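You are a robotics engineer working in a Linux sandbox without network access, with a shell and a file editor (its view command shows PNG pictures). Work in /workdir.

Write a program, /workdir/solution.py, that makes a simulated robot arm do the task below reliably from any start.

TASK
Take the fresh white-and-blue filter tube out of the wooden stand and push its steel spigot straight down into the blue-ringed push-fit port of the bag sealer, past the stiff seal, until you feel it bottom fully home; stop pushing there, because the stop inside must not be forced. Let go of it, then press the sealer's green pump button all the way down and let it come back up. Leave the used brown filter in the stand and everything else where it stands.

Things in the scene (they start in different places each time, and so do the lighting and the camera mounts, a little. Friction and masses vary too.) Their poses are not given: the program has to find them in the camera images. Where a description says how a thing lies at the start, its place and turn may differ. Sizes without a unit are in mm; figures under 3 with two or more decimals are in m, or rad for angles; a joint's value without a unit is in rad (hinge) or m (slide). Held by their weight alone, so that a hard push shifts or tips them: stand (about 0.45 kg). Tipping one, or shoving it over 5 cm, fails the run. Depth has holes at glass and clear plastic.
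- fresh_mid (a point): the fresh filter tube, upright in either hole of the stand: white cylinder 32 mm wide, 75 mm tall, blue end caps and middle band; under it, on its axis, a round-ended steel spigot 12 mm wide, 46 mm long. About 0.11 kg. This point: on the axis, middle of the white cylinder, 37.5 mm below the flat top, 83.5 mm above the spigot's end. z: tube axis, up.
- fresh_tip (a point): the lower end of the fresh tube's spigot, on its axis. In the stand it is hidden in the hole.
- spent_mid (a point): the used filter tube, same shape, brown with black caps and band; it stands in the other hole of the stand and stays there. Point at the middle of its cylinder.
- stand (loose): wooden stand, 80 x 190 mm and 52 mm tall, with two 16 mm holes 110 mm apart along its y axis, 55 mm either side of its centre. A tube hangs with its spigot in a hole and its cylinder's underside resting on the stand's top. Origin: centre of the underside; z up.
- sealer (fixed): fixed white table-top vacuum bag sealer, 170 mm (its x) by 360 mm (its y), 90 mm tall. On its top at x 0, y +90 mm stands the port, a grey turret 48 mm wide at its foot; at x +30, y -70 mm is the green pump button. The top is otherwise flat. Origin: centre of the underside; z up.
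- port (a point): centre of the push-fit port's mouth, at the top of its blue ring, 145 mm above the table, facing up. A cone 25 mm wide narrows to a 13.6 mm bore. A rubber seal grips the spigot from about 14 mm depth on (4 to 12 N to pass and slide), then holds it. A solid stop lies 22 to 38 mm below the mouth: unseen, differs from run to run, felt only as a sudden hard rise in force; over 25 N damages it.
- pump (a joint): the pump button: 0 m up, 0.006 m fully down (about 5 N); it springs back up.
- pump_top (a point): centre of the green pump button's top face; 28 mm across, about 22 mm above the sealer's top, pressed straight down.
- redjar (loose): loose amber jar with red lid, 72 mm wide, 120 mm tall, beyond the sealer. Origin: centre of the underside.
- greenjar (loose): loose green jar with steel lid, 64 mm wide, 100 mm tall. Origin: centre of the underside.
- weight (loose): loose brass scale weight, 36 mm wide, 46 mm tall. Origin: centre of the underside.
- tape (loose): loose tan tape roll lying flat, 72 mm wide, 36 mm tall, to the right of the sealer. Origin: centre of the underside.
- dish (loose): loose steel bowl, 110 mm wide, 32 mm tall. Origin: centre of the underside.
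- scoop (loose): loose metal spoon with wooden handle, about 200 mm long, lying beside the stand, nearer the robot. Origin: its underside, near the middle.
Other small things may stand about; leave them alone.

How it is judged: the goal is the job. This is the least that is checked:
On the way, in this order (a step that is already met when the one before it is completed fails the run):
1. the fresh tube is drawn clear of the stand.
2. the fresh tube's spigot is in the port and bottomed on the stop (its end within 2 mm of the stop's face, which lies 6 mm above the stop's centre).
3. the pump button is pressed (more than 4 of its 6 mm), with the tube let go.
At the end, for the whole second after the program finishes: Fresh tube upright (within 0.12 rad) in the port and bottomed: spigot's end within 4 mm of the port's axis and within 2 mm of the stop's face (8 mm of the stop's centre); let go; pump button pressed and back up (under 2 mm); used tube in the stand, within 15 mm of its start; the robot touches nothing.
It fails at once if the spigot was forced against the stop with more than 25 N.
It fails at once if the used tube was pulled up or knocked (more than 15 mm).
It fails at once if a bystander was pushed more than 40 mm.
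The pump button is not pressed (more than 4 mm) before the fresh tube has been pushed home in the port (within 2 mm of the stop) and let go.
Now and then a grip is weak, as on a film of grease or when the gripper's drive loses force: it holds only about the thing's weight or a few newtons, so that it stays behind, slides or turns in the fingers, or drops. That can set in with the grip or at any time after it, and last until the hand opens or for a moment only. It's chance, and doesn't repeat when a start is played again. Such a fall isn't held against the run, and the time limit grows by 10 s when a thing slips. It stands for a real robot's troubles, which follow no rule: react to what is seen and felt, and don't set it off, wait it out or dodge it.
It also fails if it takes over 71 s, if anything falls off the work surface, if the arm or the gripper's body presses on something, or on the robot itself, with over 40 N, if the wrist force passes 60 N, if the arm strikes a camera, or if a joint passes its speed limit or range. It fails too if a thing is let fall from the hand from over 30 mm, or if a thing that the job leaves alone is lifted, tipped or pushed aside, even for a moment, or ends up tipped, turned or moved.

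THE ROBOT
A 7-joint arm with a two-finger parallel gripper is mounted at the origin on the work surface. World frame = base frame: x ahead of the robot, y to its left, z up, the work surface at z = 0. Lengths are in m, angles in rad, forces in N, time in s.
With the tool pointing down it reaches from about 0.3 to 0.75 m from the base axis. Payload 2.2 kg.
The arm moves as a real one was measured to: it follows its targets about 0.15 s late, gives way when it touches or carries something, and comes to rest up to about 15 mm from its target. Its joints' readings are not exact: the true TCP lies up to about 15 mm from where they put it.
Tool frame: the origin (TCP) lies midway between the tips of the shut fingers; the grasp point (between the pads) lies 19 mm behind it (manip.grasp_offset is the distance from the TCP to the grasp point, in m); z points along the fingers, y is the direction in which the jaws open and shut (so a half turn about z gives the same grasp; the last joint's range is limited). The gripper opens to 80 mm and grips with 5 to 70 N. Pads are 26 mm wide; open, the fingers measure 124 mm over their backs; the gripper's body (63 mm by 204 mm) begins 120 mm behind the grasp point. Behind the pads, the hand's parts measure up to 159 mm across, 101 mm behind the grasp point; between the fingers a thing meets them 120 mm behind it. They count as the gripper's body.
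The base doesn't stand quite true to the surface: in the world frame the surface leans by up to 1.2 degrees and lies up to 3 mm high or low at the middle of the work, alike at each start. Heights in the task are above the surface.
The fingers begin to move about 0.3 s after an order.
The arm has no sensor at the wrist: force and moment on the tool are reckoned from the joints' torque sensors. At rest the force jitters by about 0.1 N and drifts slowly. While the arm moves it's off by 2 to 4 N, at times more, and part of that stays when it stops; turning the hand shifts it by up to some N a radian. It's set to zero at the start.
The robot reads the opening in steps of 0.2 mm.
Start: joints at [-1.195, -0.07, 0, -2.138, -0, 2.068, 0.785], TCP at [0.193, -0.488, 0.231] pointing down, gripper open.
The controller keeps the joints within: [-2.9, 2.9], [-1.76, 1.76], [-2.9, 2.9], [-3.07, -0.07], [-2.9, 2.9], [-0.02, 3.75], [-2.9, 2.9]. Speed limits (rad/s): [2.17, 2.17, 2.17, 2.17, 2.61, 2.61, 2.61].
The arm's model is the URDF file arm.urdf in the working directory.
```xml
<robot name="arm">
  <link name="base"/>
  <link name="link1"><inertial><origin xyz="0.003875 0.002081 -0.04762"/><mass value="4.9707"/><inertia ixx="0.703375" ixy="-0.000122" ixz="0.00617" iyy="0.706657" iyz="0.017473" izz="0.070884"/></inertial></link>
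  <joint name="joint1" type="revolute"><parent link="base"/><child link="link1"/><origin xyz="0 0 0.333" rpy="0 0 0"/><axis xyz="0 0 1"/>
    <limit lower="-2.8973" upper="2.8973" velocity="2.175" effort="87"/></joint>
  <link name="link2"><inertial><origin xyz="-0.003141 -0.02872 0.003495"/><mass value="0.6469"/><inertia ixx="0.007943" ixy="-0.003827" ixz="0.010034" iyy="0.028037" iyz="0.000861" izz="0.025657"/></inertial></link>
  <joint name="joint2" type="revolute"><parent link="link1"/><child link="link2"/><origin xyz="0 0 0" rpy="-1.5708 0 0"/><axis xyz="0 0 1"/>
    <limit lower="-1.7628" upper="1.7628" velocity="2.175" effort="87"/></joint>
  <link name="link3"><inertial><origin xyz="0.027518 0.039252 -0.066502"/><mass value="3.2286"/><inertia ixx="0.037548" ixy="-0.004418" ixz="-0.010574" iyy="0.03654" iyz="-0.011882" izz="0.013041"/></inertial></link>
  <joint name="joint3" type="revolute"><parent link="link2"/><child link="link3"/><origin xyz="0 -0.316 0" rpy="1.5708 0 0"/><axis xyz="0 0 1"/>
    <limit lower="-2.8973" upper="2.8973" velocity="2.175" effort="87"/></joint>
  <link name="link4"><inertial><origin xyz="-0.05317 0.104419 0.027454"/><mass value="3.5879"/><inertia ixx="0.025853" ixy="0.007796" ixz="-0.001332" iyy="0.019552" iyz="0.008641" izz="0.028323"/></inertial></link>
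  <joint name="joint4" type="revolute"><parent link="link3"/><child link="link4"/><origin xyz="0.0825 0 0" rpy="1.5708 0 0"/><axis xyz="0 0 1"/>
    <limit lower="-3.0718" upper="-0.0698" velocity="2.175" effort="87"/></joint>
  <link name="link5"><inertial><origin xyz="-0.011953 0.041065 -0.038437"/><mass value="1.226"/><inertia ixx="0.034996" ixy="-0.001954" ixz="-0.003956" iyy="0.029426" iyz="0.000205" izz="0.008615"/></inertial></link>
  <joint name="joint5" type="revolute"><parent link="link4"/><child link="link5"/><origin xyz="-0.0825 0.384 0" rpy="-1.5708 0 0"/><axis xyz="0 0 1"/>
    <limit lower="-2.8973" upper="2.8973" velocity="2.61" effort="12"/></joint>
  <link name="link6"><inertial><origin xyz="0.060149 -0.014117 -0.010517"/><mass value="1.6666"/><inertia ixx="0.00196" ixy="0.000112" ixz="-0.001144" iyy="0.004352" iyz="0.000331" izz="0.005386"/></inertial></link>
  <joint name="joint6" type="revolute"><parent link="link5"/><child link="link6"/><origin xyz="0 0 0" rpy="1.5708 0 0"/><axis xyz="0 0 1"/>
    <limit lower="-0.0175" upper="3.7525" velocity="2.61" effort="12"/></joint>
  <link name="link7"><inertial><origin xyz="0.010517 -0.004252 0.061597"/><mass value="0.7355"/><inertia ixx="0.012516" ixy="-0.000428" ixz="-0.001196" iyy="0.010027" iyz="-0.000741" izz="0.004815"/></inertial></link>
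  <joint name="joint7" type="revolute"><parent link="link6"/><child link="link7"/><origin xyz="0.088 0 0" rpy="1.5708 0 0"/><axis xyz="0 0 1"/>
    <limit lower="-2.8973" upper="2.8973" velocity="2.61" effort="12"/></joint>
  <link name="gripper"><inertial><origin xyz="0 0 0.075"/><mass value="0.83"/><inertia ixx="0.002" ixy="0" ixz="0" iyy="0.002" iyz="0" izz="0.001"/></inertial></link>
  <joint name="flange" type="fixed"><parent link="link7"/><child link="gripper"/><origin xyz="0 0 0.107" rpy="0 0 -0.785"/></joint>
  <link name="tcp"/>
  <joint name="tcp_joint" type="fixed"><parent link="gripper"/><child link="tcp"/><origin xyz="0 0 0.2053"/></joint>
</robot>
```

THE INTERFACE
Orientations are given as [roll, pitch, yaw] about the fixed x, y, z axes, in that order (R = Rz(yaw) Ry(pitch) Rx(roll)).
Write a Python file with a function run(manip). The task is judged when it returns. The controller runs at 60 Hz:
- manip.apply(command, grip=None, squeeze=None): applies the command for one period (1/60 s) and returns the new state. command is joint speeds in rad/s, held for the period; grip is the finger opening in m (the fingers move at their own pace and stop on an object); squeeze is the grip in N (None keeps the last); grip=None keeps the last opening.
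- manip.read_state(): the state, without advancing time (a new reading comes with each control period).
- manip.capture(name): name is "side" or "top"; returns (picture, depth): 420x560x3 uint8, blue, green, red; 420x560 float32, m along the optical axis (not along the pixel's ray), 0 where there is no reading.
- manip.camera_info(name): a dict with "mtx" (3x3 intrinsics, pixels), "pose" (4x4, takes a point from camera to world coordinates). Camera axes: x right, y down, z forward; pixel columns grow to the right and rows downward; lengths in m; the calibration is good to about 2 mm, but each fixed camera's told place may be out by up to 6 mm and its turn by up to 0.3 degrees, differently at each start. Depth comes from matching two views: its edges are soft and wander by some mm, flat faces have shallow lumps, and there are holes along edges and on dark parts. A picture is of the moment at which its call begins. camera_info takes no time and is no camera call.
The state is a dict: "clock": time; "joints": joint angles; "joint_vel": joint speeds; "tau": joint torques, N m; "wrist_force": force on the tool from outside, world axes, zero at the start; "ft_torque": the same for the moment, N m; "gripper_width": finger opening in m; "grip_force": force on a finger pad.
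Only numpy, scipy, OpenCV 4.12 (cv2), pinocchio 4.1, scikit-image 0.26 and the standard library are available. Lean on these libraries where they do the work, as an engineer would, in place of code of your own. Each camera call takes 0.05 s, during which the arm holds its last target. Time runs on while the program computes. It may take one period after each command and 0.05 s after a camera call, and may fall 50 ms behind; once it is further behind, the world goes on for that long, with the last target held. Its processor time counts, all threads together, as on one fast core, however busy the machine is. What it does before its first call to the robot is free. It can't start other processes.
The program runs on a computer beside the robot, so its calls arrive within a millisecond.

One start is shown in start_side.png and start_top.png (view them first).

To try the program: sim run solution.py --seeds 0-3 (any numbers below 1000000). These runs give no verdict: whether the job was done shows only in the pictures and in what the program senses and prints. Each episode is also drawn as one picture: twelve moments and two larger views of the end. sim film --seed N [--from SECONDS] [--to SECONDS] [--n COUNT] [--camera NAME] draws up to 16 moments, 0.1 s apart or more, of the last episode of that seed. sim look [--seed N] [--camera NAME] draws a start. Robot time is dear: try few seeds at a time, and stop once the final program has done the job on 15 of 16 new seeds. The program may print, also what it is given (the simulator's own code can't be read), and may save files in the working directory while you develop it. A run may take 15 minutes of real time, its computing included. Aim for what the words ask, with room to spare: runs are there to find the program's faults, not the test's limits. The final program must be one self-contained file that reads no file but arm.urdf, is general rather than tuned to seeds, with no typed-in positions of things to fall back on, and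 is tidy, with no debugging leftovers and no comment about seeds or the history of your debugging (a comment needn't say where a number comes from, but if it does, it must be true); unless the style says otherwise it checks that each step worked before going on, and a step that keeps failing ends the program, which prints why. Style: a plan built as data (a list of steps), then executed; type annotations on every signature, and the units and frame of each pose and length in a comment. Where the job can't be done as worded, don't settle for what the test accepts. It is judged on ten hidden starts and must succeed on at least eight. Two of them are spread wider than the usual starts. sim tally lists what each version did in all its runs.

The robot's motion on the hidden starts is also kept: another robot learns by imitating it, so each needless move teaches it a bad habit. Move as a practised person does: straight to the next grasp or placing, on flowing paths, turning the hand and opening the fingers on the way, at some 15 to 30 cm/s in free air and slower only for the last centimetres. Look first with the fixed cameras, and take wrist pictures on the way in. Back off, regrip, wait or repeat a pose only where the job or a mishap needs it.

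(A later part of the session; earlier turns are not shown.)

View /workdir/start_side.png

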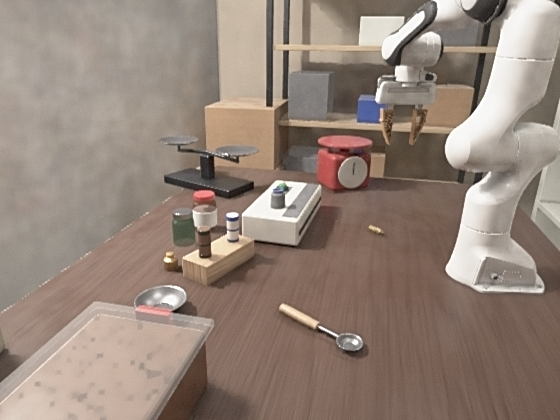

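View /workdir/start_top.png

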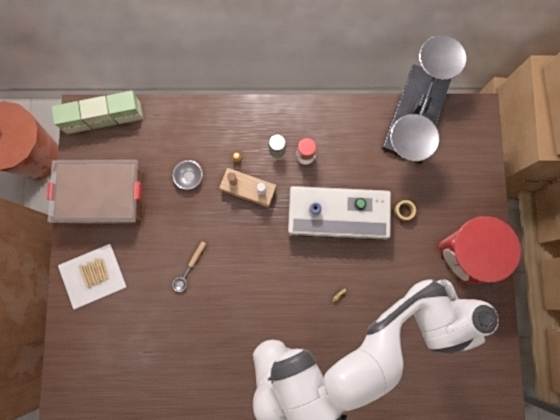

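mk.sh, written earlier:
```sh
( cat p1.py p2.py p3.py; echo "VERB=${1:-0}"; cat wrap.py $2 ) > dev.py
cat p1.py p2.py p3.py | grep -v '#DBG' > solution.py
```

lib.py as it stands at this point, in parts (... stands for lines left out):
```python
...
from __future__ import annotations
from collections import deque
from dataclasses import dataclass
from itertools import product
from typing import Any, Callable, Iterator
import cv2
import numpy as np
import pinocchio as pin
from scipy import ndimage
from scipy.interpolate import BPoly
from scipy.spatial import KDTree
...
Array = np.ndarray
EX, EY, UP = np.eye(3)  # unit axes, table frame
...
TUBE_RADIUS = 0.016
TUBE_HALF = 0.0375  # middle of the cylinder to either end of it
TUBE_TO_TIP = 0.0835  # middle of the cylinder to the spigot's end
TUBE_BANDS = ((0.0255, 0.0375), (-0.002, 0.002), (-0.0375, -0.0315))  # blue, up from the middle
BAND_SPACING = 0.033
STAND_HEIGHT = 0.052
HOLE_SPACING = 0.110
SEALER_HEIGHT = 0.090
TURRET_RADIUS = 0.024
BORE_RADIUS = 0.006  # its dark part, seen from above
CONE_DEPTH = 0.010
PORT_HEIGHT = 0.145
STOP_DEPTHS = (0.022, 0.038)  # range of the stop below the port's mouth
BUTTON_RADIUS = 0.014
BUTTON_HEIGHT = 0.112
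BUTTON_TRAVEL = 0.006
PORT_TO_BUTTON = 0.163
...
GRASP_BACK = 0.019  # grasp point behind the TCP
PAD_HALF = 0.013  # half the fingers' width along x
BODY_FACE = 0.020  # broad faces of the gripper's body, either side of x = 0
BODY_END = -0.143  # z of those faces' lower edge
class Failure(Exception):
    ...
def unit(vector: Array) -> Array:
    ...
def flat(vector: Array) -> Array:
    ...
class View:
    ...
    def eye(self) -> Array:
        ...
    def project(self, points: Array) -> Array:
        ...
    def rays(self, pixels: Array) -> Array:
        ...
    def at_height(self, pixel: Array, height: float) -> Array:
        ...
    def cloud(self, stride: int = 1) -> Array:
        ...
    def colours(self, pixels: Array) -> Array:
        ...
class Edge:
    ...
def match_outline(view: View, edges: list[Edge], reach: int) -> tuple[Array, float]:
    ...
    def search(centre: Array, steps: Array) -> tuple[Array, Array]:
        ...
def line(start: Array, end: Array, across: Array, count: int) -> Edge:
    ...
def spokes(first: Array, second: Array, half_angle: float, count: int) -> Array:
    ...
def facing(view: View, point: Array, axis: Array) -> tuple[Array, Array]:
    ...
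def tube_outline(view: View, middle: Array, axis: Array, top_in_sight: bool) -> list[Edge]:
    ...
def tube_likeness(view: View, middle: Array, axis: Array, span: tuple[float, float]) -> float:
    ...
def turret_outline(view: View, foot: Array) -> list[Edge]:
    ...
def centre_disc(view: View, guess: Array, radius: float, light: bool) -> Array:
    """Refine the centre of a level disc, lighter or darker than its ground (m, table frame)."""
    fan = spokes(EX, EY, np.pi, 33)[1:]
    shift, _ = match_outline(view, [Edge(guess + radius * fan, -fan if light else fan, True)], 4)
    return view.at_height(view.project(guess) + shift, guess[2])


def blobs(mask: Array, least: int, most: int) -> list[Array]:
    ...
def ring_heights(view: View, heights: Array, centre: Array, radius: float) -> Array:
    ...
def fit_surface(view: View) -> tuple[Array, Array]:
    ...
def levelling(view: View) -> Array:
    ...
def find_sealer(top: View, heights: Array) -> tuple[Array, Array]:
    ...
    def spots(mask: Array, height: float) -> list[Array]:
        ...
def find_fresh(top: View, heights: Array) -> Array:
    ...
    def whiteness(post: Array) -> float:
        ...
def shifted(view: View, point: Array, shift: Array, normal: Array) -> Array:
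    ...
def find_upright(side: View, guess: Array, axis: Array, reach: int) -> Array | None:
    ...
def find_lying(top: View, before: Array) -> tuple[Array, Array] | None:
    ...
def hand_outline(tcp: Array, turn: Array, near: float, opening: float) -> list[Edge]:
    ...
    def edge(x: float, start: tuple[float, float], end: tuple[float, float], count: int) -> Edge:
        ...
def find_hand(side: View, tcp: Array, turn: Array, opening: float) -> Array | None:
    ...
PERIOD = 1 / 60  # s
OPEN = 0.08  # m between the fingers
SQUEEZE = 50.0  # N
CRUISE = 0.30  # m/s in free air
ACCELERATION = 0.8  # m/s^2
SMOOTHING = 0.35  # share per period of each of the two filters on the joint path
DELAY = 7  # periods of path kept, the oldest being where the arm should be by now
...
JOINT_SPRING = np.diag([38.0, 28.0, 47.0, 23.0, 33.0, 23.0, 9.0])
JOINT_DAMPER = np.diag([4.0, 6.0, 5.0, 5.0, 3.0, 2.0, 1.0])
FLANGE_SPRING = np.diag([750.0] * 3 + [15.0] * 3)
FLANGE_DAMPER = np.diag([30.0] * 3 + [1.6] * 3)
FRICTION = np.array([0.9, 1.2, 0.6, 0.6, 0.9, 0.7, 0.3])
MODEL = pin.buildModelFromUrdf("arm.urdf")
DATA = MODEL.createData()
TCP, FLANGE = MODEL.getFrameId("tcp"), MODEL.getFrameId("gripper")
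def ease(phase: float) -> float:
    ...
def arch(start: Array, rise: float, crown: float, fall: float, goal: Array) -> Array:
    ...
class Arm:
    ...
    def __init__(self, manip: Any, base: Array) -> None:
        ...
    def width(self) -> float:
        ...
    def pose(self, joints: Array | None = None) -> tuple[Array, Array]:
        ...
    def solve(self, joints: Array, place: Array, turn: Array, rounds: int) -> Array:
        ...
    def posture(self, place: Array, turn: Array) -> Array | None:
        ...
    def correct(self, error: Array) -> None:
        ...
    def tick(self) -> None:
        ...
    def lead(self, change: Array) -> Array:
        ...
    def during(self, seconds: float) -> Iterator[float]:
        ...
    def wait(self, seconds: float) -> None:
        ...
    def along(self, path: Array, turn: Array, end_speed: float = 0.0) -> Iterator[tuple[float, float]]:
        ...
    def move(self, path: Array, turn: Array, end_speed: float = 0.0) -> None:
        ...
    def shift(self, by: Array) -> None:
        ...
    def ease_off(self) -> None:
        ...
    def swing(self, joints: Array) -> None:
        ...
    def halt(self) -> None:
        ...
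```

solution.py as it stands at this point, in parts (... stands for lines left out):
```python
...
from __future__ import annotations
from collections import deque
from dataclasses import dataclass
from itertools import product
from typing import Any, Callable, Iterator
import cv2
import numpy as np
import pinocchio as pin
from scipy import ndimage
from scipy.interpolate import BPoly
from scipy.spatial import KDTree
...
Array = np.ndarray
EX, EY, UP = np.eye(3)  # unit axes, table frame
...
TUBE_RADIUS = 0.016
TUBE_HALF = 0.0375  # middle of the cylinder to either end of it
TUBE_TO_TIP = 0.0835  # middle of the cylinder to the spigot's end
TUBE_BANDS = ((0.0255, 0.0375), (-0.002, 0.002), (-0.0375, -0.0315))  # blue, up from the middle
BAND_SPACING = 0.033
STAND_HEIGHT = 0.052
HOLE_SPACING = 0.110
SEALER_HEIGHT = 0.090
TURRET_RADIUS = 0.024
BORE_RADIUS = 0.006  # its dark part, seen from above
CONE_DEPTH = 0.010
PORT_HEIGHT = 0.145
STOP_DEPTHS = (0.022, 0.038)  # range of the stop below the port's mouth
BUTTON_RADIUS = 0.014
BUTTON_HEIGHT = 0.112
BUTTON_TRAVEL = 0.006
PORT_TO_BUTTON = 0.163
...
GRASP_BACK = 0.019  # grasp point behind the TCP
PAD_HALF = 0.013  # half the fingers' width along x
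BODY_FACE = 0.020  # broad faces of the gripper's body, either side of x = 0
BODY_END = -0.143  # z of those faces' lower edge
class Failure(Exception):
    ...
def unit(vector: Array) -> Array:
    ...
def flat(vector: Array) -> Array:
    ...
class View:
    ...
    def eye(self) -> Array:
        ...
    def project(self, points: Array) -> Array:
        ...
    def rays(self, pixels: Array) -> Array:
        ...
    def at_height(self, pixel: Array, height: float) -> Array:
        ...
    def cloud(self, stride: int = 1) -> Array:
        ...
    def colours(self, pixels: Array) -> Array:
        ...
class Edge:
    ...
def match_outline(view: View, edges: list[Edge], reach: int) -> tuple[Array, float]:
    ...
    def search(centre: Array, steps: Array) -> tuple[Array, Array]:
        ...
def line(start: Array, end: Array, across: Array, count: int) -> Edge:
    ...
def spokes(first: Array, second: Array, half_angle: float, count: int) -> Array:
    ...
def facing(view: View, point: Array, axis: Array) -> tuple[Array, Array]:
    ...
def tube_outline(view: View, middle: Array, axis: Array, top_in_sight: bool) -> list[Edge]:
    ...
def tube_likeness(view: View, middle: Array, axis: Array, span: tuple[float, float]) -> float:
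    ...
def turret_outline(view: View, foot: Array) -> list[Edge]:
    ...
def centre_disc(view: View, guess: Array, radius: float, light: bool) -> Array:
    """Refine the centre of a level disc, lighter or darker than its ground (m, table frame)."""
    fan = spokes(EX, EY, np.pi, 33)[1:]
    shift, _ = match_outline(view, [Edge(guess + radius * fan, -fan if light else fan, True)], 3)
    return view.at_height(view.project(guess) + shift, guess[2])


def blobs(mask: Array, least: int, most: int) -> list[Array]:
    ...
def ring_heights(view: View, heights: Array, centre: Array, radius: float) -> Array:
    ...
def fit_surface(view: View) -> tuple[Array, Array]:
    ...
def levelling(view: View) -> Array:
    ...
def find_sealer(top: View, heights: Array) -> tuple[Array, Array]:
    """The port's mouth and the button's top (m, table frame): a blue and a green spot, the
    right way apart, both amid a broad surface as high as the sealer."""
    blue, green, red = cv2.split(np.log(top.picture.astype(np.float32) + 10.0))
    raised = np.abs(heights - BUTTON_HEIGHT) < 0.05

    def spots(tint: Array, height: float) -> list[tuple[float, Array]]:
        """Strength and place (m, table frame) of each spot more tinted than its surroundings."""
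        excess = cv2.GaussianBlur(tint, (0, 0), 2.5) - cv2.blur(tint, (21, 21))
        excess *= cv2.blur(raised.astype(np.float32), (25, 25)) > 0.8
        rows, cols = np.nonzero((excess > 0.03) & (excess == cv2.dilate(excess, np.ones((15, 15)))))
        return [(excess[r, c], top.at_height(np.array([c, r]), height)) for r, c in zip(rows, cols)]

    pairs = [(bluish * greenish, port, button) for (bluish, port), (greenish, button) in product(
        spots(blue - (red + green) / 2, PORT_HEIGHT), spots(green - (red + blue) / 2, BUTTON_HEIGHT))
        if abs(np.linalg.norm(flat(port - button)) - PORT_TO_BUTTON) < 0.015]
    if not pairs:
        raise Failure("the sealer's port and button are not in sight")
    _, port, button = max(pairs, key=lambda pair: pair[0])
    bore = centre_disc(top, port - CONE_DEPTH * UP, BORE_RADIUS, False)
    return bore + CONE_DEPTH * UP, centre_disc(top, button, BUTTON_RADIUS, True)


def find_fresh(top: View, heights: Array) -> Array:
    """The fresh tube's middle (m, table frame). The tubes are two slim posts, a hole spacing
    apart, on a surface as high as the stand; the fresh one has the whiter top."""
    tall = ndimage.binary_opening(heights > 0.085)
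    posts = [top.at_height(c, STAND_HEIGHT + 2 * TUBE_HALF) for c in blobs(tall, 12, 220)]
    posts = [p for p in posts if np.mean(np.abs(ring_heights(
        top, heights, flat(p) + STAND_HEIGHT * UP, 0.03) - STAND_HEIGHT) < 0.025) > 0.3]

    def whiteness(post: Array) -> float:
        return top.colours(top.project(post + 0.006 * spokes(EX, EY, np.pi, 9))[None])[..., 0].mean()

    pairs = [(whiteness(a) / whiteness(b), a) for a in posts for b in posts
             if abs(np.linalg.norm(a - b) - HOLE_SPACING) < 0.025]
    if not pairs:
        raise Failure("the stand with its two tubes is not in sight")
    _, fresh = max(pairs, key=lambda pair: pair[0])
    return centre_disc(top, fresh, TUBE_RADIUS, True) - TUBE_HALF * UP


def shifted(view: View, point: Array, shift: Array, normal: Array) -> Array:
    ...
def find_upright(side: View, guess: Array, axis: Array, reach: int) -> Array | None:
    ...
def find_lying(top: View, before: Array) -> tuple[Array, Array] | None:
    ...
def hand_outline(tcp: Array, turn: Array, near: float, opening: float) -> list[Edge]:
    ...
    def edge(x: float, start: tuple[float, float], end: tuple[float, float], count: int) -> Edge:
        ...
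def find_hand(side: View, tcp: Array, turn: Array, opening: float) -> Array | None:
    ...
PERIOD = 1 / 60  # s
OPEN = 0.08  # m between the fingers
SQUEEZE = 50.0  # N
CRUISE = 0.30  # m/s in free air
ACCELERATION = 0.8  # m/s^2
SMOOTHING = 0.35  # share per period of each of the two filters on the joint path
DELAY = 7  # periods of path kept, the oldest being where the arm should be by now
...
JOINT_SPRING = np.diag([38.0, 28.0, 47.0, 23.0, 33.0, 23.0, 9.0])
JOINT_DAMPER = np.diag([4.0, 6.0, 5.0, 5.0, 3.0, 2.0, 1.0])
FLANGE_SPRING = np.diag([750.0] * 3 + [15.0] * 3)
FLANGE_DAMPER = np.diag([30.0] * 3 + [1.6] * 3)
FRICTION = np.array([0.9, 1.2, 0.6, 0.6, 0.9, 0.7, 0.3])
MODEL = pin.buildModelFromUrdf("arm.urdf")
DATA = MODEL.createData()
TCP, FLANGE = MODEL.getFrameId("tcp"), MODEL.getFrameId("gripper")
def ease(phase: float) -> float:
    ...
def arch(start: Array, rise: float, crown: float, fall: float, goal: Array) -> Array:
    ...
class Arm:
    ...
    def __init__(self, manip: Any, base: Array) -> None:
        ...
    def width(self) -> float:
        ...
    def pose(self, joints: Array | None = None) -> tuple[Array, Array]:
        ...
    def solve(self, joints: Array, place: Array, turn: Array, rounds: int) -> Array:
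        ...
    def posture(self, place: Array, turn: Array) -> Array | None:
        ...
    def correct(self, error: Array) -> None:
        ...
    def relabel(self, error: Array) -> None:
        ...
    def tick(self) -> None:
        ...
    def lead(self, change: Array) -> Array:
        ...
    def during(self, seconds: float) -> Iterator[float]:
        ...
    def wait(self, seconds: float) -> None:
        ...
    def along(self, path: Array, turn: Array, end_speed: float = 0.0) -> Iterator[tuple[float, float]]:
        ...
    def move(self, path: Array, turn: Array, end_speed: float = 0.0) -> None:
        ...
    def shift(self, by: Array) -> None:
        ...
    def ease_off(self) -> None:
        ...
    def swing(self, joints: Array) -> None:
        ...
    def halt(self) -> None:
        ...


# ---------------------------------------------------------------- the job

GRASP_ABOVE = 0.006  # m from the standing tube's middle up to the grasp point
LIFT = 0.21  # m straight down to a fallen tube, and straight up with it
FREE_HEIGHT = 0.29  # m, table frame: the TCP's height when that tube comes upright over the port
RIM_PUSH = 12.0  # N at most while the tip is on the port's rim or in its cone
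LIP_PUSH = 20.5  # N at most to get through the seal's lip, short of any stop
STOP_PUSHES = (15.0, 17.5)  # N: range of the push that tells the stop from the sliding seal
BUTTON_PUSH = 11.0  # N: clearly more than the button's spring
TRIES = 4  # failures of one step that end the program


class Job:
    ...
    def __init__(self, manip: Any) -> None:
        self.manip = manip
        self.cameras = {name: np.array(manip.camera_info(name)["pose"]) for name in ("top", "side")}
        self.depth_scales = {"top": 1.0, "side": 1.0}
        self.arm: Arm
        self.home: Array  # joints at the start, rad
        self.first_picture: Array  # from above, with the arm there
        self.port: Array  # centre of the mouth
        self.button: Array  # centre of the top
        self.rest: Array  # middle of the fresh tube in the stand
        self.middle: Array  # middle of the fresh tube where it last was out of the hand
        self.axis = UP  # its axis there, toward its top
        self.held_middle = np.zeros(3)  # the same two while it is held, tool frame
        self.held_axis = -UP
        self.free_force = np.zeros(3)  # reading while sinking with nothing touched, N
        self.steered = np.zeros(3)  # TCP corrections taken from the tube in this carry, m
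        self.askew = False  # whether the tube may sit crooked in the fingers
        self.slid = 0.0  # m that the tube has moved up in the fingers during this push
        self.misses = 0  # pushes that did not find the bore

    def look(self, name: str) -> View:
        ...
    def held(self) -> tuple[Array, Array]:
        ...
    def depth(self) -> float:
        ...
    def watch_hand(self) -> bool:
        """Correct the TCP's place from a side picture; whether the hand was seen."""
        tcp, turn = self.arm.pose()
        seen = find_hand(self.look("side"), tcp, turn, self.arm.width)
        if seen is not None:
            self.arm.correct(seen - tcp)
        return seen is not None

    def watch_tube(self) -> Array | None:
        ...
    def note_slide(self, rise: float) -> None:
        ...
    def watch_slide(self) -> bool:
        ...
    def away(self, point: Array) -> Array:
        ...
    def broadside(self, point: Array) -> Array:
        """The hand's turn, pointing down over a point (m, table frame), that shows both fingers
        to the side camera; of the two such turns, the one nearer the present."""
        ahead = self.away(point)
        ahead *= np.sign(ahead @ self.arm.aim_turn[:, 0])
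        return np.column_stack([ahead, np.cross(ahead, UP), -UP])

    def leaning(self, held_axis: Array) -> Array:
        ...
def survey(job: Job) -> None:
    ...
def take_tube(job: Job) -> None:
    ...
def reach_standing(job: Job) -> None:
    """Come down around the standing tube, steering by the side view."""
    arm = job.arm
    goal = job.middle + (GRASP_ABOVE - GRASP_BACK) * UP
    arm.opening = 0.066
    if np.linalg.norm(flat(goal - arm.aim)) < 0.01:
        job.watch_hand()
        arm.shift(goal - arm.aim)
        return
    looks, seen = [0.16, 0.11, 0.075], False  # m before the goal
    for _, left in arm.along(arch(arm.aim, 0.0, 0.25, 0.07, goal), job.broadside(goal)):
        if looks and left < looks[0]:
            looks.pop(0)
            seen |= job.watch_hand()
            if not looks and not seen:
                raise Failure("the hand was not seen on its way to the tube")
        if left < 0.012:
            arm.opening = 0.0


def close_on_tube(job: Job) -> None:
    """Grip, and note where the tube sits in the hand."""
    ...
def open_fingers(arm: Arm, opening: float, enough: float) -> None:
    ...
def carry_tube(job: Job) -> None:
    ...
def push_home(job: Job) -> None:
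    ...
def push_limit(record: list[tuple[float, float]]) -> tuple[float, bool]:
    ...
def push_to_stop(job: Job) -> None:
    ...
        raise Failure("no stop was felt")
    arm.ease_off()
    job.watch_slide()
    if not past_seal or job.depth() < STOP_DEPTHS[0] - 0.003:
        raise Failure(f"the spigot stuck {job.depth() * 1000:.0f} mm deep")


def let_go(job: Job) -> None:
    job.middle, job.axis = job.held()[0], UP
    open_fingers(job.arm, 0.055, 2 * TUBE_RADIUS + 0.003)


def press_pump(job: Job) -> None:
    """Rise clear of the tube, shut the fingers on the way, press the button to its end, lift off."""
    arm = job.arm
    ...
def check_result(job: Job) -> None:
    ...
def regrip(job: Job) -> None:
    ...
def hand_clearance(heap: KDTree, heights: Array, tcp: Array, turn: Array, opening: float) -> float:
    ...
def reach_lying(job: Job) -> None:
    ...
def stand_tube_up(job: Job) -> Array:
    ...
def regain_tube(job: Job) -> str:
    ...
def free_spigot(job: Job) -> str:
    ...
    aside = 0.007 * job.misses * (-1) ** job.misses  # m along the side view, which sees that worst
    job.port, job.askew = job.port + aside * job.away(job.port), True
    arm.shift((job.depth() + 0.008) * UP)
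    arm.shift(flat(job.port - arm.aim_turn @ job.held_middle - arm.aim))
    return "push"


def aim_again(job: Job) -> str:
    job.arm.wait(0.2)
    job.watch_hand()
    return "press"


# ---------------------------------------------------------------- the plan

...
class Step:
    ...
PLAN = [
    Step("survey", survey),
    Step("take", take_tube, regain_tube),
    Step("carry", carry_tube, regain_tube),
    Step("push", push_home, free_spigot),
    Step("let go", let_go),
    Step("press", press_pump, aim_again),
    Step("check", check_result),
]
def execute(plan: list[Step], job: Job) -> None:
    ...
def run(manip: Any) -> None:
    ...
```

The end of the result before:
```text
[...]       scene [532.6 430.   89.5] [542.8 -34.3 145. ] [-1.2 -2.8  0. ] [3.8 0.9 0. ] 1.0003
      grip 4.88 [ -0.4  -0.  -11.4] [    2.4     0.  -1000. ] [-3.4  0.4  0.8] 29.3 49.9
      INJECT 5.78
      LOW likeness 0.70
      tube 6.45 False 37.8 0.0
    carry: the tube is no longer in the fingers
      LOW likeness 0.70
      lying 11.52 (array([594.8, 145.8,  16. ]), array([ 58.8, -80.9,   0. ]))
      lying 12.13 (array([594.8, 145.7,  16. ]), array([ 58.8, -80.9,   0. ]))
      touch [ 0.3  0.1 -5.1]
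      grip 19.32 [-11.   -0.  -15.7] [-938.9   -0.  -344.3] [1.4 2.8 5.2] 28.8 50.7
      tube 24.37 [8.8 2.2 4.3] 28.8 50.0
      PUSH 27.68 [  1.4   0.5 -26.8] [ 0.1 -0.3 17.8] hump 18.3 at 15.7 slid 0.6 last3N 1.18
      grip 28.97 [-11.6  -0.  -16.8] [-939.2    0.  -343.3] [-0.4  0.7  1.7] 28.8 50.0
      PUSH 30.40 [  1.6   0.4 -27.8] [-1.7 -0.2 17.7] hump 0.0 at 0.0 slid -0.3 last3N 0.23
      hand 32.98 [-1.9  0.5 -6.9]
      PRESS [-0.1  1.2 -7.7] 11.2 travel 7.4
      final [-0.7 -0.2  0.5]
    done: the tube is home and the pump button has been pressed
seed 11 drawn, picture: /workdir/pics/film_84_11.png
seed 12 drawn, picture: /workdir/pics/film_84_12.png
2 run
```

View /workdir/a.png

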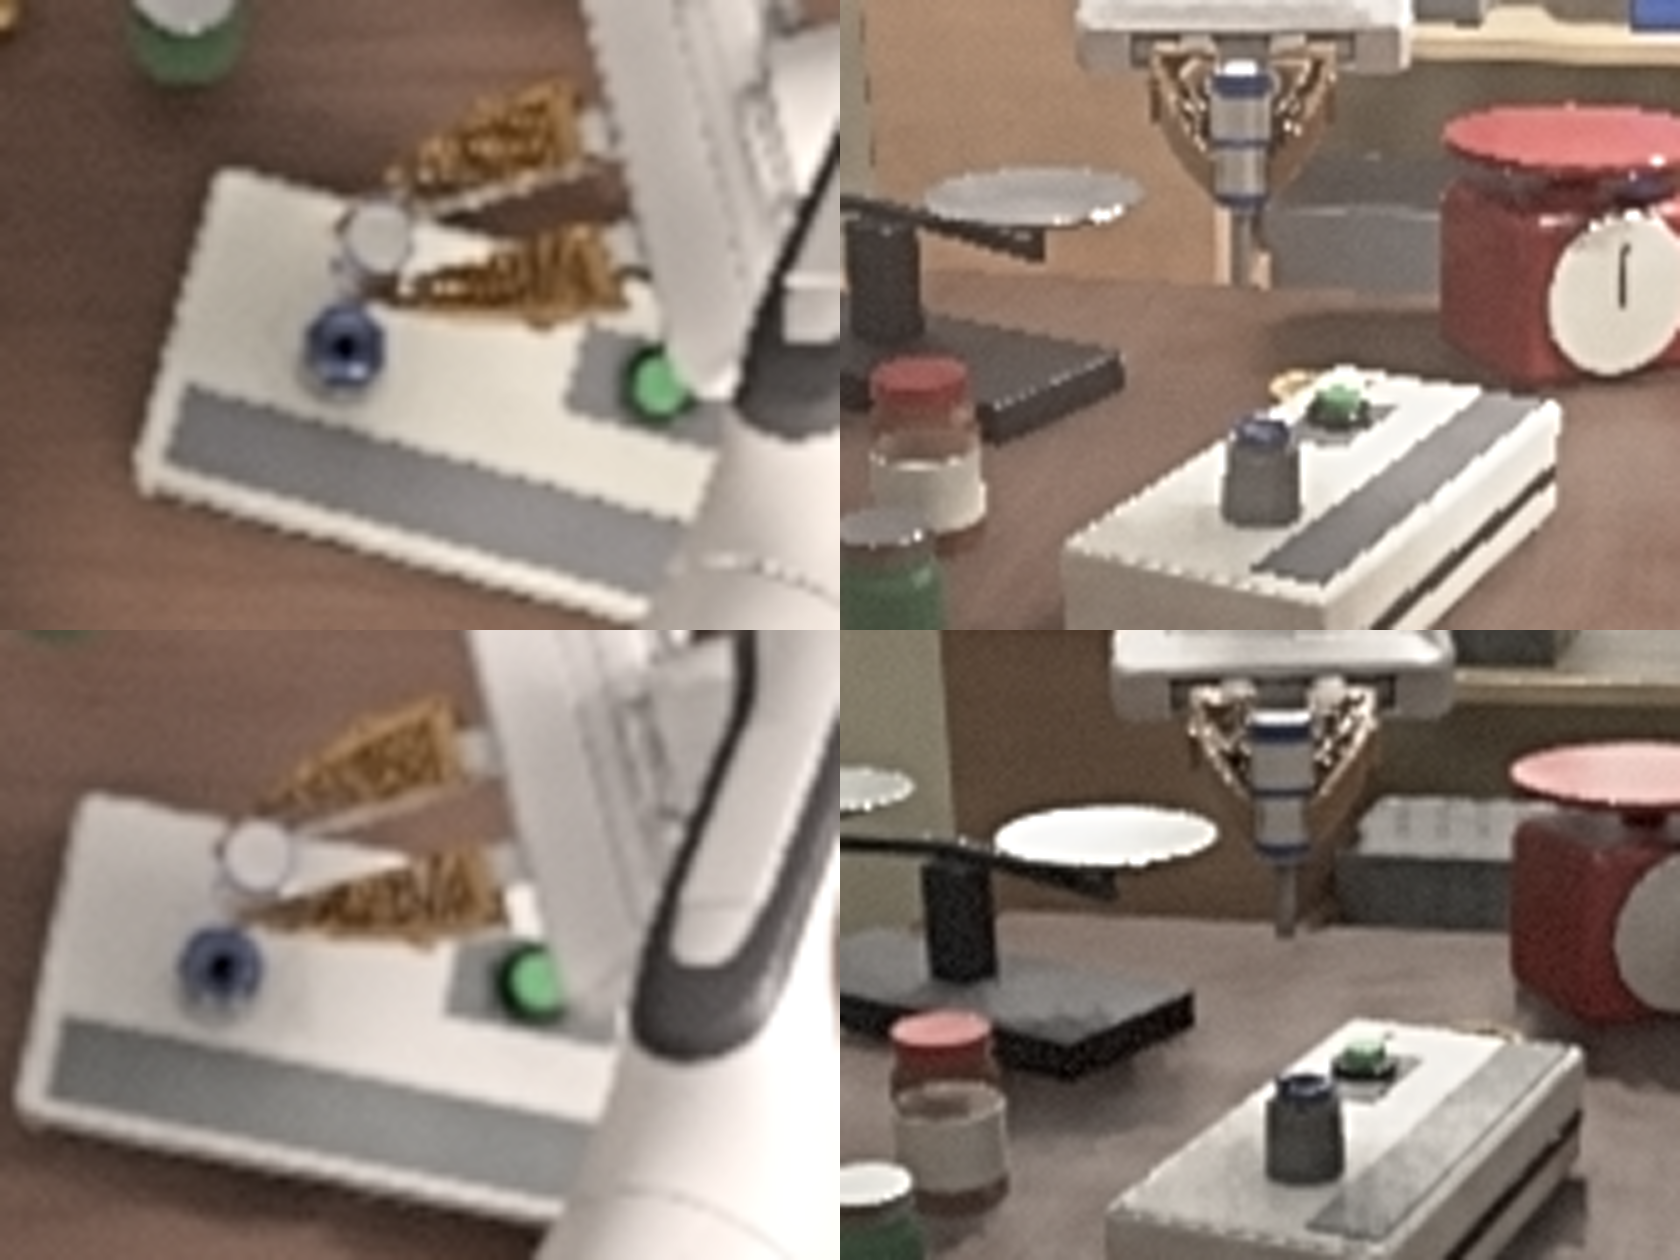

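```bash
cd /workdir; python3 - <<'E'
s=open('p1.py').read()
a=s.index("    tall = ndimage.binary_opening");b=s.index("    if not pairs:\n        raise Failure(\"the stand")
s=s[:a]+'''    def on_stand(point: Array, radius: float) -> float:
        """Share of a circle (m, table frame) that lies at the stand's height."""
        around = ring_heights(top, heights, flat(point) + STAND_HEIGHT * UP, radius)
        return np.mean(np.abs(around - STAND_HEIGHT) < 0.025)

    def whiteness(post: Array) -> float:
        return top.colours(top.project(post + 0.006 * spokes(EX, EY, np.pi, 9))[None])[..., 0].mean()

    posts = [top.at_height(pixel, STAND_HEIGHT + 2 * TUBE_HALF) for level in (0.085, 0.105)
             for pixel in blobs(ndimage.binary_opening(heights > level), 12, 220)]
    posts = [post for post in posts if on_stand(post, 0.03) > 0.3]
    pairs = [(whiteness(a) / whiteness(b), a) for a, b in product(posts, posts)
             if abs(np.linalg.norm(a - b) - HOLE_SPACING) < 0.025 and on_stand((a + b) / 2, 0.015) > 0.7]
'''+s[b:]
s=s.replace("True)], 3)","True)], 4)")
open('p1.py','w').write(s)
s=open('p3.py').read()
s=s.replace('''        to the side camera; of the two such turns, the one nearer the present."""
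        ahead = self.away(point)
''','''        to the side camera as well as the last joint allows; of two such turns, the nearer."""
        away = self.away(point)
        yaw = max(np.arctan2(away[1], away[0]), np.arctan2(point[1], point[0]) - MOST_TWIST)
        ahead = np.array([np.cos(yaw), np.sin(yaw), 0.0])
''').replace("RIM_PUSH =","MOST_TWIST = 1.98  # rad that the last joint can turn the hand to the right of the arm's line\nRIM_PUSH =",1)
s=s.replace("        self.askew = False","        self.hand_seen = False  # whether the side view has placed the hand yet\n        self.askew = False",1)
s=s.replace("            self.arm.correct(seen - tcp)\n","            self.arm.correct(seen - tcp)\n            self.hand_seen = True\n")
s=s.replace('''        job.watch_hand()
        arm.shift(goal - arm.aim)
        return
    looks, seen = [0.16, 0.11, 0.075], False  # m before the goal
    for _, left in arm.along(arch(arm.aim, 0.0, 0.25, 0.07, goal), job.broadside(goal)):
        if looks and left < looks[0]:
            looks.pop(0)
            seen |= job.watch_hand()
            if not looks and not seen:
''','''        path = np.array([arm.aim, goal])
    else:
        path = arch(arm.aim, 0.0, 0.25, 0.07, goal)
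    looks = [0.16, 0.12, 0.085]  # m before the goal
    for _, left in arm.along(path, job.broadside(goal)):
        if looks and left < looks[0]:
            looks = [mark for mark in looks if mark < left]
            job.watch_hand()
            if not looks and not job.hand_seen:
''')
s=s.replace('''def let_go(job: Job) -> None:
''','''def let_go(job: Job) -> None:
    """Open the fingers, and remember where the seated tube stands."""
''').replace('''def aim_again(job: Job) -> str:
''','''def aim_again(job: Job) -> str:
    """After a press that failed, see where the hand really is."""
''')
open('p3.py','w').write(s)
E
sh mk.sh 0; python3 - <<'E'
s=open('t4.py').read();exec(s[:s.index('for k,p')])
import glob
for f in sorted(glob.glob('d/r_*')):
    j=Job(M(f[4:-4]));survey(j);print(f,(j.rest*1e3).round(1),round(1e3*np.linalg.norm(flat(j.port-j.button)),1),end=' ')
m=M('0.26686');L=m.log;t=np.array([l[0]['clock'] for l in L]);p=np.array([l[3][2]-l[3][1] for l in L]);T=np.arange(t[0],t[-1],.1)
P=np.column_stack([np.interp(T,t,c) for c in p.T]);print((np.linalg.norm(np.diff(P,axis=0),axis=1)*1e3).round().astype(int))
E
sed -n '/- the job/,$p' solution.py; awk 'length>110' solution.py; wc -l solution.py
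```

```text
dz 1.4
d/r_0.23158.pkl [629.2 195.   89.5] 162.9 dz 1.9
d/r_0.23495.pkl [617.3 242.   89.5] 162.5 dz 1.9
d/r_0.23604.pkl [526.7 218.   89.5] 161.5 dz 2.0
d/r_0.24202.pkl [433.8 370.4  89.5] 163.0 # ---------------------------------------------------------------- the job

GRASP_ABOVE = 0.006  # m from the standing tube's middle up to the grasp point
LIFT = 0.21  # m straight down to a fallen tube, and straight up with it
FREE_HEIGHT = 0.29  # m, table frame: the TCP's height when that tube comes upright over the port
MOST_TWIST = 1.98  # rad that the last joint can turn the hand to the right of the arm's line
RIM_PUSH = 12.0  # N at most while the tip is on the port's rim or in its cone
LIP_PUSH = 20.5  # N at most to get through the seal's lip, short of any stop
STOP_PUSHES = (15.0, 17.5)  # N: range of the push that tells the stop from the sliding seal
BUTTON_PUSH = 11.0  # N: clearly more than the button's spring
TRIES = 4  # failures of one step that end the program


class Job:
    """What is known of the scene. Points are in m in the table frame unless noted."""

    def __init__(self, manip: Any) -> None:
        self.manip = manip
        self.cameras = {name: np.array(manip.camera_info(name)["pose"]) for name in ("top", "side")}
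        self.depth_scales = {"top": 1.0, "side": 1.0}
        self.arm: Arm
        self.home: Array  # joints at the start, rad
        self.first_picture: Array  # from above, with the arm there
        self.port: Array  # centre of the mouth
        self.button: Array  # centre of the top
        self.rest: Array  # middle of the fresh tube in the stand
        self.middle: Array  # middle of the fresh tube where it last was out of the hand
        self.axis = UP  # its axis there, toward its top
        self.held_middle = np.zeros(3)  # the same two while it is held, tool frame
        self.held_axis = -UP
        self.free_force = np.zeros(3)  # reading while sinking with nothing touched, N
        self.steered = np.zeros(3)  # TCP corrections taken from the tube in this carry, m
        self.hand_seen = False  # whether the side view has placed the hand yet
        self.askew = False  # whether the tube may sit crooked in the fingers
        self.slid = 0.0  # m that the tube has moved up in the fingers during this push
        self.misses = 0  # pushes that did not find the bore

    def look(self, name: str) -> View:
        picture, depth = self.manip.capture(name)
        mtx = np.array(self.manip.camera_info(name)["mtx"])
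        return View(picture, depth * self.depth_scales[name], mtx, self.cameras[name])

    def held(self) -> tuple[Array, Array]:
        """The held tube's middle (m) and axis, table frame."""
        tcp, turn = self.arm.pose()
        return tcp + turn @ self.held_middle, turn @ self.held_axis

    def depth(self) -> float:
        """How far (m) the held tube's tip is below the port's mouth."""
        return self.port[2] + TUBE_TO_TIP - self.held()[0][2]

    def watch_hand(self) -> bool:
        """Correct the TCP's place from a side picture; whether the hand was seen."""
        tcp, turn = self.arm.pose()
        seen = find_hand(self.look("side"), tcp, turn, self.arm.width)
        if seen is not None:
            self.arm.correct(seen - tcp)
            self.hand_seen = True
        return seen is not None

    def watch_tube(self) -> Array | None:
        """How far (m, table frame) a side picture shows the held tube from where it should be."""
        middle, axis = self.held()
        seen = find_upright(self.look("side"), middle, axis, 7)
        return None if seen is None else seen - middle

    def note_slide(self, rise: float) -> None:
        """Take in that the tube sits higher in the fingers by rise (m)."""
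        self.held_middle = self.held_middle + rise * self.held_axis
        self.slid += rise

    def watch_slide(self) -> bool:
        """Measure how far the tube has slid in the fingers; whether it was seen."""
        error = self.watch_tube()
        if error is not None:
            self.note_slide(error[2])
        return error is not None

    def away(self, point: Array) -> Array:
        """Level unit vector from the side camera toward a point (m, table frame)."""
        return unit(flat(point - self.cameras["side"][:3, 3]))

    def broadside(self, point: Array) -> Array:
        """The hand's turn, pointing down over a point (m, table frame), that shows both fingers
        to the side camera as well as the last joint allows; of two such turns, the nearer."""
        away = self.away(point)
        yaw = max(np.arctan2(away[1], away[0]), np.arctan2(point[1], point[0]) - MOST_TWIST)
        ahead = np.array([np.cos(yaw), np.sin(yaw), 0.0])
        ahead *= np.sign(ahead @ self.arm.aim_turn[:, 0])
        return np.column_stack([ahead, np.cross(ahead, UP), -UP])

    def leaning(self, held_axis: Array) -> Array:
        """The hand's turn (table frame) that stands a tube held aslant (axis in the tool frame)
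        upright over the port, the hand leaning away from the side camera."""
        ahead = self.away(self.port) * -np.sign(held_axis[0])
        lean = np.arctan2(-held_axis[0], -held_axis[2])
        return np.column_stack([ahead, np.cross(ahead, UP), -UP]) @ pin.exp3(-lean * EY)


def survey(job: Job) -> None:
    """Find the things from above, and tie that view to the side view by the tube and the turret."""
    top = job.look("top")
    scale = top.eye[2] / (top.eye[2] - fit_surface(top)[0][2])  # its told height beats its depth
    top.depth = top.depth * scale
    top.pose = levelling(top) @ top.pose
    heights = np.nan_to_num(top.cloud()[..., 2])
    port, button = find_sealer(top, heights)
    fresh = find_fresh(top, heights)
    side = job.look("side")
    base = levelling(side)
    side.pose = base @ side.pose
    seen = find_upright(side, fresh, UP, 13)
    if seen is None:
        raise Failure("the side view does not confirm the fresh tube")
    tie = side.at_height(side.project(seen), fresh[2]) - fresh
    foot = flat(port + tie) + SEALER_HEIGHT * UP
    shift, _ = match_outline(side, turret_outline(side, foot), 3)
    beside = flat(shifted(side, foot, shift, facing(side, foot, UP)[0]) - foot)
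    top.pose[:3, 3] += tie
    job.cameras, job.depth_scales["top"] = {"top": top.pose, "side": side.pose}, scale
    job.port, job.button = port + tie + beside, button + tie + beside
    job.rest = job.middle = fresh + tie
    job.arm = Arm(job.manip, base)
    job.home, job.first_picture = job.arm.target, top.picture


def take_tube(job: Job) -> None:
    """Bring the fingers around the tube, as it stands or lies, and close on it."""
    if job.axis[2] > 0.5:
        reach_standing(job)
    else:
        reach_lying(job)
    close_on_tube(job)


def reach_standing(job: Job) -> None:
    """Come down around the standing tube, steering by the side view."""
    arm = job.arm
    goal = job.middle + (GRASP_ABOVE - GRASP_BACK) * UP
    arm.opening = 0.066
    if np.linalg.norm(flat(goal - arm.aim)) < 0.01:
        path = np.array([arm.aim, goal])
    else:
        path = arch(arm.aim, 0.0, 0.25, 0.07, goal)
    looks = [0.16, 0.12, 0.085]  # m before the goal
    for _, left in arm.along(path, job.broadside(goal)):
        if looks and left < looks[0]:
            looks = [mark for mark in looks if mark < left]
            job.watch_hand()
            if not looks and not job.hand_seen:
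                raise Failure("the hand was not seen on its way to the tube")
        if left < 0.012:
            arm.opening = 0.0


def close_on_tube(job: Job) -> None:
    """Grip, and note where the tube sits in the hand."""
    arm = job.arm
    arm.opening = 0.0
    widths: deque[float] = deque(maxlen=4)
    for _ in arm.during(1.5):
        widths.append(arm.width)
        if len(widths) == 4 and arm.width < 2 * TUBE_RADIUS + 0.002 and np.ptp(widths) < 0.0005:
            break
    if abs(arm.width - 2 * TUBE_RADIUS) > 0.01:
        raise Failure(f"the fingers closed to {arm.width * 1000:.0f} mm, not on the tube")
    tcp, turn = arm.pose()
    job.held_middle = turn.T @ (job.middle - tcp) * (1, 0, 1)  # the jaws centre it
    job.held_axis = unit(turn.T @ job.axis * (1, 0, 1))
    job.askew = job.axis[2] < 0.5


def open_fingers(arm: Arm, opening: float, enough: float) -> None:
    """Order an opening (m) and wait until the fingers are far enough (m) apart."""
    arm.opening = opening
    if not any(arm.width > enough for _ in arm.during(1.5)):
        raise Failure("the fingers did not open")


def carry_tube(job: Job) -> None:
    """Draw the tube up and bring its tip over the port, watching that it comes along."""
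    arm = job.arm
    turn = job.broadside(job.port)
    if abs(job.held_axis[0]) > 0.3:
        turn = stand_tube_up(job)
    goal = job.port + (TUBE_TO_TIP + 0.006) * UP - turn @ job.held_middle
    rise = max(0.0, job.rest[2] + 0.06 - job.held()[0][2])
    looks = [0.2, 0.12, 0.055, 0.02]  # m before the goal
    drawn = rise == 0.0
    for gone, left in arm.along(arch(arm.aim, rise, goal[2] + 0.07, 0.014, goal), turn, 0.03):
        if arm.width < TUBE_RADIUS:
            raise Failure("the tube is no longer in the fingers")
        job.askew |= arm.state["grip_force"] < SQUEEZE / 3
        if not drawn and gone > 0.05:
            drawn, error = True, job.watch_tube()
            if error is not None and error[2] < -0.005:
                raise Failure("the tube slipped on its way out of the stand")
        if looks and left < looks[0]:
            looks = [mark for mark in looks if mark < left]
            error = job.watch_tube()
            if error is not None:
                job.steered = job.steered + error
                arm.correct(error)
            elif not looks:
                raise Failure("the tube is not seen upright in the fingers")
    sunk, job.steered = -job.steered[2], np.zeros(3)
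    if sunk > 0.006:  # too much for an error of the arm: the tube has slid
        arm.relabel(sunk * UP)
        job.note_slide(-sunk)
        job.askew = True


def push_home(job: Job) -> None:
    """Seat the tube. One held crooked can bind like the stop, so that is gripped and felt anew."""
    push_to_stop(job)
    if job.askew:
        regrip(job)
        push_to_stop(job)


def push_limit(record: list[tuple[float, float]]) -> tuple[float, bool]:
    """From the depths (m) and pushes (N) so far: the push (N) at which to stop, and whether the
    spigot is past the seal's lip, so that only the stop could resist that much."""
    depth = record[-1][0]
    lately = [push for at, push in record if depth - 0.005 < at < depth - 0.003]
    beyond = depth - STOP_DEPTHS[0]  # the shallowest stop
    if lately:
        sliding = float(np.median(lately))
        if beyond > (-0.0005 if sliding > 3.5 else 0.002):
            return float(np.clip(sliding + 5.0, *STOP_PUSHES)), True
    elif beyond > -0.0025:  # the push began this deep, after a fresh grip
        return STOP_PUSHES[1], True
    return (RIM_PUSH if depth < CONE_DEPTH else LIP_PUSH), False


def push_to_stop(job: Job) -> None:
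    """Push down through the seal, yielding sideways, until the force rises well above the seal's."""
    arm = job.arm
    free: deque[Array] = deque(maxlen=20)  # readings before contact, N
    record: list[tuple[float, float]] = []  # depth (m) and push (N), period by period
    job.slid, next_look = 0.0, 0.016  # m
    for _ in arm.during(8.0):
        depth = job.depth()
        if depth < 0.0 and abs(arm.force[2] - (free[0] if free else arm.force)[2]) < 3.0:
            free.append(arm.force)
            job.free_force = np.mean(free, axis=0)
        force = arm.force - job.free_force
        arm.load = max(force[2], 0.0) if depth > 0.003 or force[2] > 4.0 else None
        record.append((depth, force[2]))
        limit, past_seal = push_limit(record)
        if force[2] > limit:
            break
        if depth > next_look:
            job.watch_slide()
            next_look = job.depth() + 0.005
        if job.slid > 0.008 or arm.width < TUBE_RADIUS:
            raise Failure("the tube slid in the fingers")
        if job.depth() > STOP_DEPTHS[1] + 0.008:
            raise Failure("the spigot went deeper than any stop")
        sideways = 0.003 * flat(force - np.clip(force, -2.0, 2.0))  # m/s
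        arm.aim = arm.aim + (sideways - np.interp(force[2], [6.0, 14.0], [0.03, 0.018]) * UP) * PERIOD
    else:
        raise Failure("no stop was felt")
    arm.ease_off()
    job.watch_slide()
    if not past_seal or job.depth() < STOP_DEPTHS[0] - 0.003:
        raise Failure(f"the spigot stuck {job.depth() * 1000:.0f} mm deep")


def let_go(job: Job) -> None:
    """Open the fingers, and remember where the seated tube stands."""
    job.middle, job.axis = job.held()[0], UP
    open_fingers(job.arm, 0.055, 2 * TUBE_RADIUS + 0.003)


def press_pump(job: Job) -> None:
    """Rise clear of the tube, shut the fingers on the way, press the button to its end, lift off."""
    arm = job.arm
    goal = job.button + 0.008 * UP
    if np.linalg.norm(flat(goal - arm.aim)) > 2 * BUTTON_RADIUS:
        clear = job.middle[2] + TUBE_HALF + 0.008 + PAD_HALF * abs(arm.aim_turn[2, 0])
        rise = clear - arm.aim[2]
        path, looks = arch(arm.aim, rise, clear + 0.03, 0.02, goal), [0.08, 0.05]  # m before the goal
        for gone, left in arm.along(path, job.broadside(goal), 0.03):
            if gone > rise:
                arm.opening = 0.0
            if looks and left < looks[0]:
                looks = [] if job.watch_hand() else looks[1:]
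    else:
        arm.move(np.array([arm.aim, goal]), arm.aim_turn, 0.03)
    free = [arm.force[2]]  # readings before contact, N
    touched = goal[2]  # height at which the pads first felt the button, m
    for _ in arm.during(3.0):
        height = arm.pose()[0][2]
        if arm.state["grip_force"] < 0.3 and arm.force[2] - np.mean(free) < 3.0:
            free.append(arm.force[2])
            touched = height
        push = arm.force[2] - np.mean(free)
        arm.load = max(push, 0.0) if height < touched else None
        if push > BUTTON_PUSH:
            break
        arm.aim = arm.aim - 0.03 * PERIOD * UP
    arm.ease_off()
    arm.shift(0.04 * UP)
    travel = touched - height
    if push <= BUTTON_PUSH or not 0.9 * BUTTON_TRAVEL < travel < 2.5 * BUTTON_TRAVEL:
        raise Failure(f"the button's stroke was not felt ({push:.0f} N after {travel * 1000:.0f} mm)")


def check_result(job: Job) -> None:
    """See that the tube still stands as deep in the port as it was pushed."""
    seen = find_upright(job.look("side"), job.middle, UP, 6)
    if seen is None or seen[2] - job.middle[2] > 0.004:
        raise Failure("the tube is not seen seated in the port")


# ---------------------------------------------------------------- mishaps

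def regrip(job: Job) -> None:
    """Open just clear of the tube standing in the port, make up for its slide, and grip afresh."""
    arm = job.arm
    job.middle, job.axis = job.held()[0], UP
    open_fingers(arm, 2 * TUBE_RADIUS + 0.01, 2 * TUBE_RADIUS + 0.004)
    arm.shift(job.slid * UP)
    close_on_tube(job)


def hand_clearance(heap: KDTree, heights: Array, tcp: Array, turn: Array, opening: float) -> float:
    """Least height (m) of the hand at a pose (m, table frame) over the things beneath it, given
    as a tree of their points' x and y and those points' heights."""
    fingers = [(x, side * (opening / 2 + 0.4 * back), -back) for x in (-PAD_HALF, PAD_HALF)
               for side in (-1, 1) for back in np.linspace(0.0, 0.1, 8)]
    body = product((-0.032, 0.0, 0.032), np.linspace(-0.105, 0.105, 13), (-0.14, -0.17, -0.2))
    wrist = product((-0.06, 0.06), np.linspace(-0.06, 0.06, 7), (-0.22, -0.25, -0.28))
    points = tcp + np.array([*fingers, *body, *wrist]) @ turn.T
    under = heap.query_ball_point(points[:, :2], np.where(np.arange(len(points)) < len(fingers), 0.005, 0.02))
    return min((p[2] - heights[near].max() for p, near in zip(points, under) if near), default=1.0)


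def reach_lying(job: Job) -> None:
    """Come down around the lying tube with the hand aslant, so that it can then be stood up."""
    arm = job.arm
    arm.opening = 0.052
    ground = job.middle[2] - TUBE_RADIUS
    top = job.look("top")
    top.depth = cv2.medianBlur(top.depth.astype(np.float32), 5)
    points = top.cloud().reshape(-1, 3)
    points = points[(points[:, 2] > ground + 0.022) & (points[:, 2] < FREE_HEIGHT)]
    offsets = flat(points - job.middle)
    along = np.clip(offsets @ job.axis, -TUBE_TO_TIP, TUBE_HALF)
    apart = np.linalg.norm(offsets - along[:, None] * job.axis, axis=1)
    points = points[(apart > TUBE_RADIUS + 0.008) & (apart < 0.3)]
    heap = KDTree(points[:, :2])
    options = []
    for slant, flip in product((0.8, 0.65, 0.5, 0.35, 0.2, 0.05), (1.0, -1.0)):
        ahead, jaws = -np.cos(slant) * UP - np.sin(slant) * job.axis, flip * np.cross(UP, job.axis)
        turn = np.column_stack([np.cross(jaws, ahead), jaws, ahead])
        tcp = flat(job.middle) - 0.015 * job.axis + (ground + PAD_HALF * np.sin(slant)) * UP
        postures = [arm.posture(tcp + LIFT * UP, turn), arm.posture(tcp, turn),
                    arm.posture(flat(job.port) + FREE_HEIGHT * UP, job.leaning(turn.T @ job.axis))]
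        room = hand_clearance(heap, points[:, 2], tcp, turn, arm.opening)
        if room > 0.004 and all(joints is not None for joints in postures):
            options.append((min(room, 0.03) + 0.02 * slant, postures[0], tcp))
    if not options:
        raise Failure("the fallen tube lies where the hand can't take it safely")
    _, above, tcp = max(options, key=lambda option: option[0])
    arm.swing(above)
    arm.move(np.array([arm.aim, tcp + 0.015 * UP]), arm.aim_turn, 0.02)
    free = [arm.force[2]]  # N
    for _ in arm.during(2.0):
        if arm.pose()[0][2] > tcp[2] + 0.01:
            free.append(arm.force[2])
        if arm.force[2] - np.mean(free) > 4.5:
            break
        arm.aim = arm.aim - 0.02 * PERIOD * UP
    early = arm.pose()[0][2] - tcp[2]  # the touch shows how high the fingertips really are
    if abs(early) > 0.012:
        raise Failure("the fingers did not get down beside the fallen tube")
    arm.relabel(-early * UP)
    arm.aim, arm.speed = tcp + 0.002 * UP, 0.0


def stand_tube_up(job: Job) -> Array:
    """Lift a tube held aslant and turn it upright high over the port; gives the hand's turn."""
    arm = job.arm
    turn = job.leaning(job.held_axis)
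    joints = arm.posture(flat(job.port) + FREE_HEIGHT * UP, turn)
    if joints is None:
        raise Failure("the arm can't stand the tube upright over the port")
    arm.shift(max(0.0, job.middle[2] + LIFT - job.held()[0][2]) * UP)
    if arm.width > TUBE_RADIUS:
        arm.swing(joints)
    return turn


def regain_tube(job: Job) -> str:
    """Find out where a tube that slipped has got to, and get ready to take it again."""
    arm = job.arm
    arm.relabel(-job.steered)
    job.steered = np.zeros(3)
    arm.halt()
    holding = TUBE_RADIUS < arm.width < 2 * TUBE_RADIUS + 0.004
    if holding and job.watch_slide():
        if np.linalg.norm(flat(job.held()[0] - job.rest)) > 0.01:
            job.askew = True
            return "carry"
        free = arm.force[2]
        for _ in arm.along(np.array([arm.aim, job.rest - arm.aim_turn @ job.held_middle]), arm.aim_turn):
            arm.speed = min(arm.speed, 0.08)
            if arm.force[2] - free > 8.0:
                break
        arm.ease_off()
    elif holding and job.held()[0][2] > job.middle[2] + 0.08:
        return "carry"  # something is held too high to let it fall
    open_fingers(arm, 0.066, 0.045)
    job.middle, job.axis = job.rest, UP
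    seen = find_upright(job.look("side"), job.rest, UP, 5)
    if seen is not None and abs(seen[2] - job.rest[2]) < 0.004:
        job.rest = job.middle = job.rest + flat(seen - job.rest)
        return "take"
    arm.shift(max(0.0, 0.25 - arm.aim[2]) * UP)
    arm.swing(job.home)  # out of the top camera's way
    for _ in range(8):
        found = find_lying(job.look("top"), job.first_picture)
        if found is not None:
            still = np.linalg.norm(found[0] - job.middle) < 0.002
            job.middle, job.axis = found
            if still:
                return "take"
        arm.wait(0.6)
    raise Failure("the fallen tube is not seen lying still")


def free_spigot(job: Job) -> str:
    """After a push that failed: grip afresh in the bore, or lift off the rim and aim beside."""
    arm = job.arm
    arm.ease_off()
    if arm.width < TUBE_RADIUS:
        return regain_tube(job)
    job.watch_slide()
    if CONE_DEPTH + 0.002 < job.depth() < STOP_DEPTHS[1] + 0.006:
        regrip(job)
        return "push"
    job.misses += 1
    aside = 0.007 * job.misses * (-1) ** job.misses  # m along the side view, which sees that worst
    job.port, job.askew = job.port + aside * job.away(job.port), True
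    arm.shift((job.depth() + 0.008) * UP)
    arm.shift(flat(job.port - arm.aim_turn @ job.held_middle - arm.aim))
    return "push"


def aim_again(job: Job) -> str:
    """After a press that failed, see where the hand really is."""
    job.arm.wait(0.2)
    job.watch_hand()
    return "press"


# ---------------------------------------------------------------- the plan

@dataclass(frozen=True)
class Step:
    name: str
    action: Callable[[Job], None]  # raises Failure unless it has worked
    recover: Callable[[Job], str] | None = None  # names the step to go on with; None: this one


PLAN = [
    Step("survey", survey),
    Step("take", take_tube, regain_tube),
    Step("carry", carry_tube, regain_tube),
    Step("push", push_home, free_spigot),
    Step("let go", let_go),
    Step("press", press_pump, aim_again),
    Step("check", check_result),
]


def execute(plan: list[Step], job: Job) -> None:
    """Run the steps in order; raises Failure if one keeps failing or can't be recovered from."""
    names = [step.name for step in plan]
    failures = dict.fromkeys(names, 0)
    index = 0
    while index < len(plan):
        step = plan[index]
        try:
            step.action(job)
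            index += 1
        except Failure as failure:
            print(f"{step.name}: {failure}")
            failures[step.name] += 1
            if failures[step.name] == TRIES:
                raise Failure(f"'{step.name}' failed {TRIES} times: {failure}") from failure
            if step.recover:
                index = names.index(step.recover(job))


def run(manip: Any) -> None:
    try:
        execute(PLAN, Job(manip))
        print("done: the tube is home and the pump button has been pressed")
    except Failure as failure:
        print(f"giving up: {failure}")
1068 solution.py
Traceback (most recent call last):
  File "<stdin>", line 4, in <module>
  File "<string>", line 674, in survey
  File "<string>", line 604, in look
  File "<string>", line 7, in capture
IndexError: list index out of range
```

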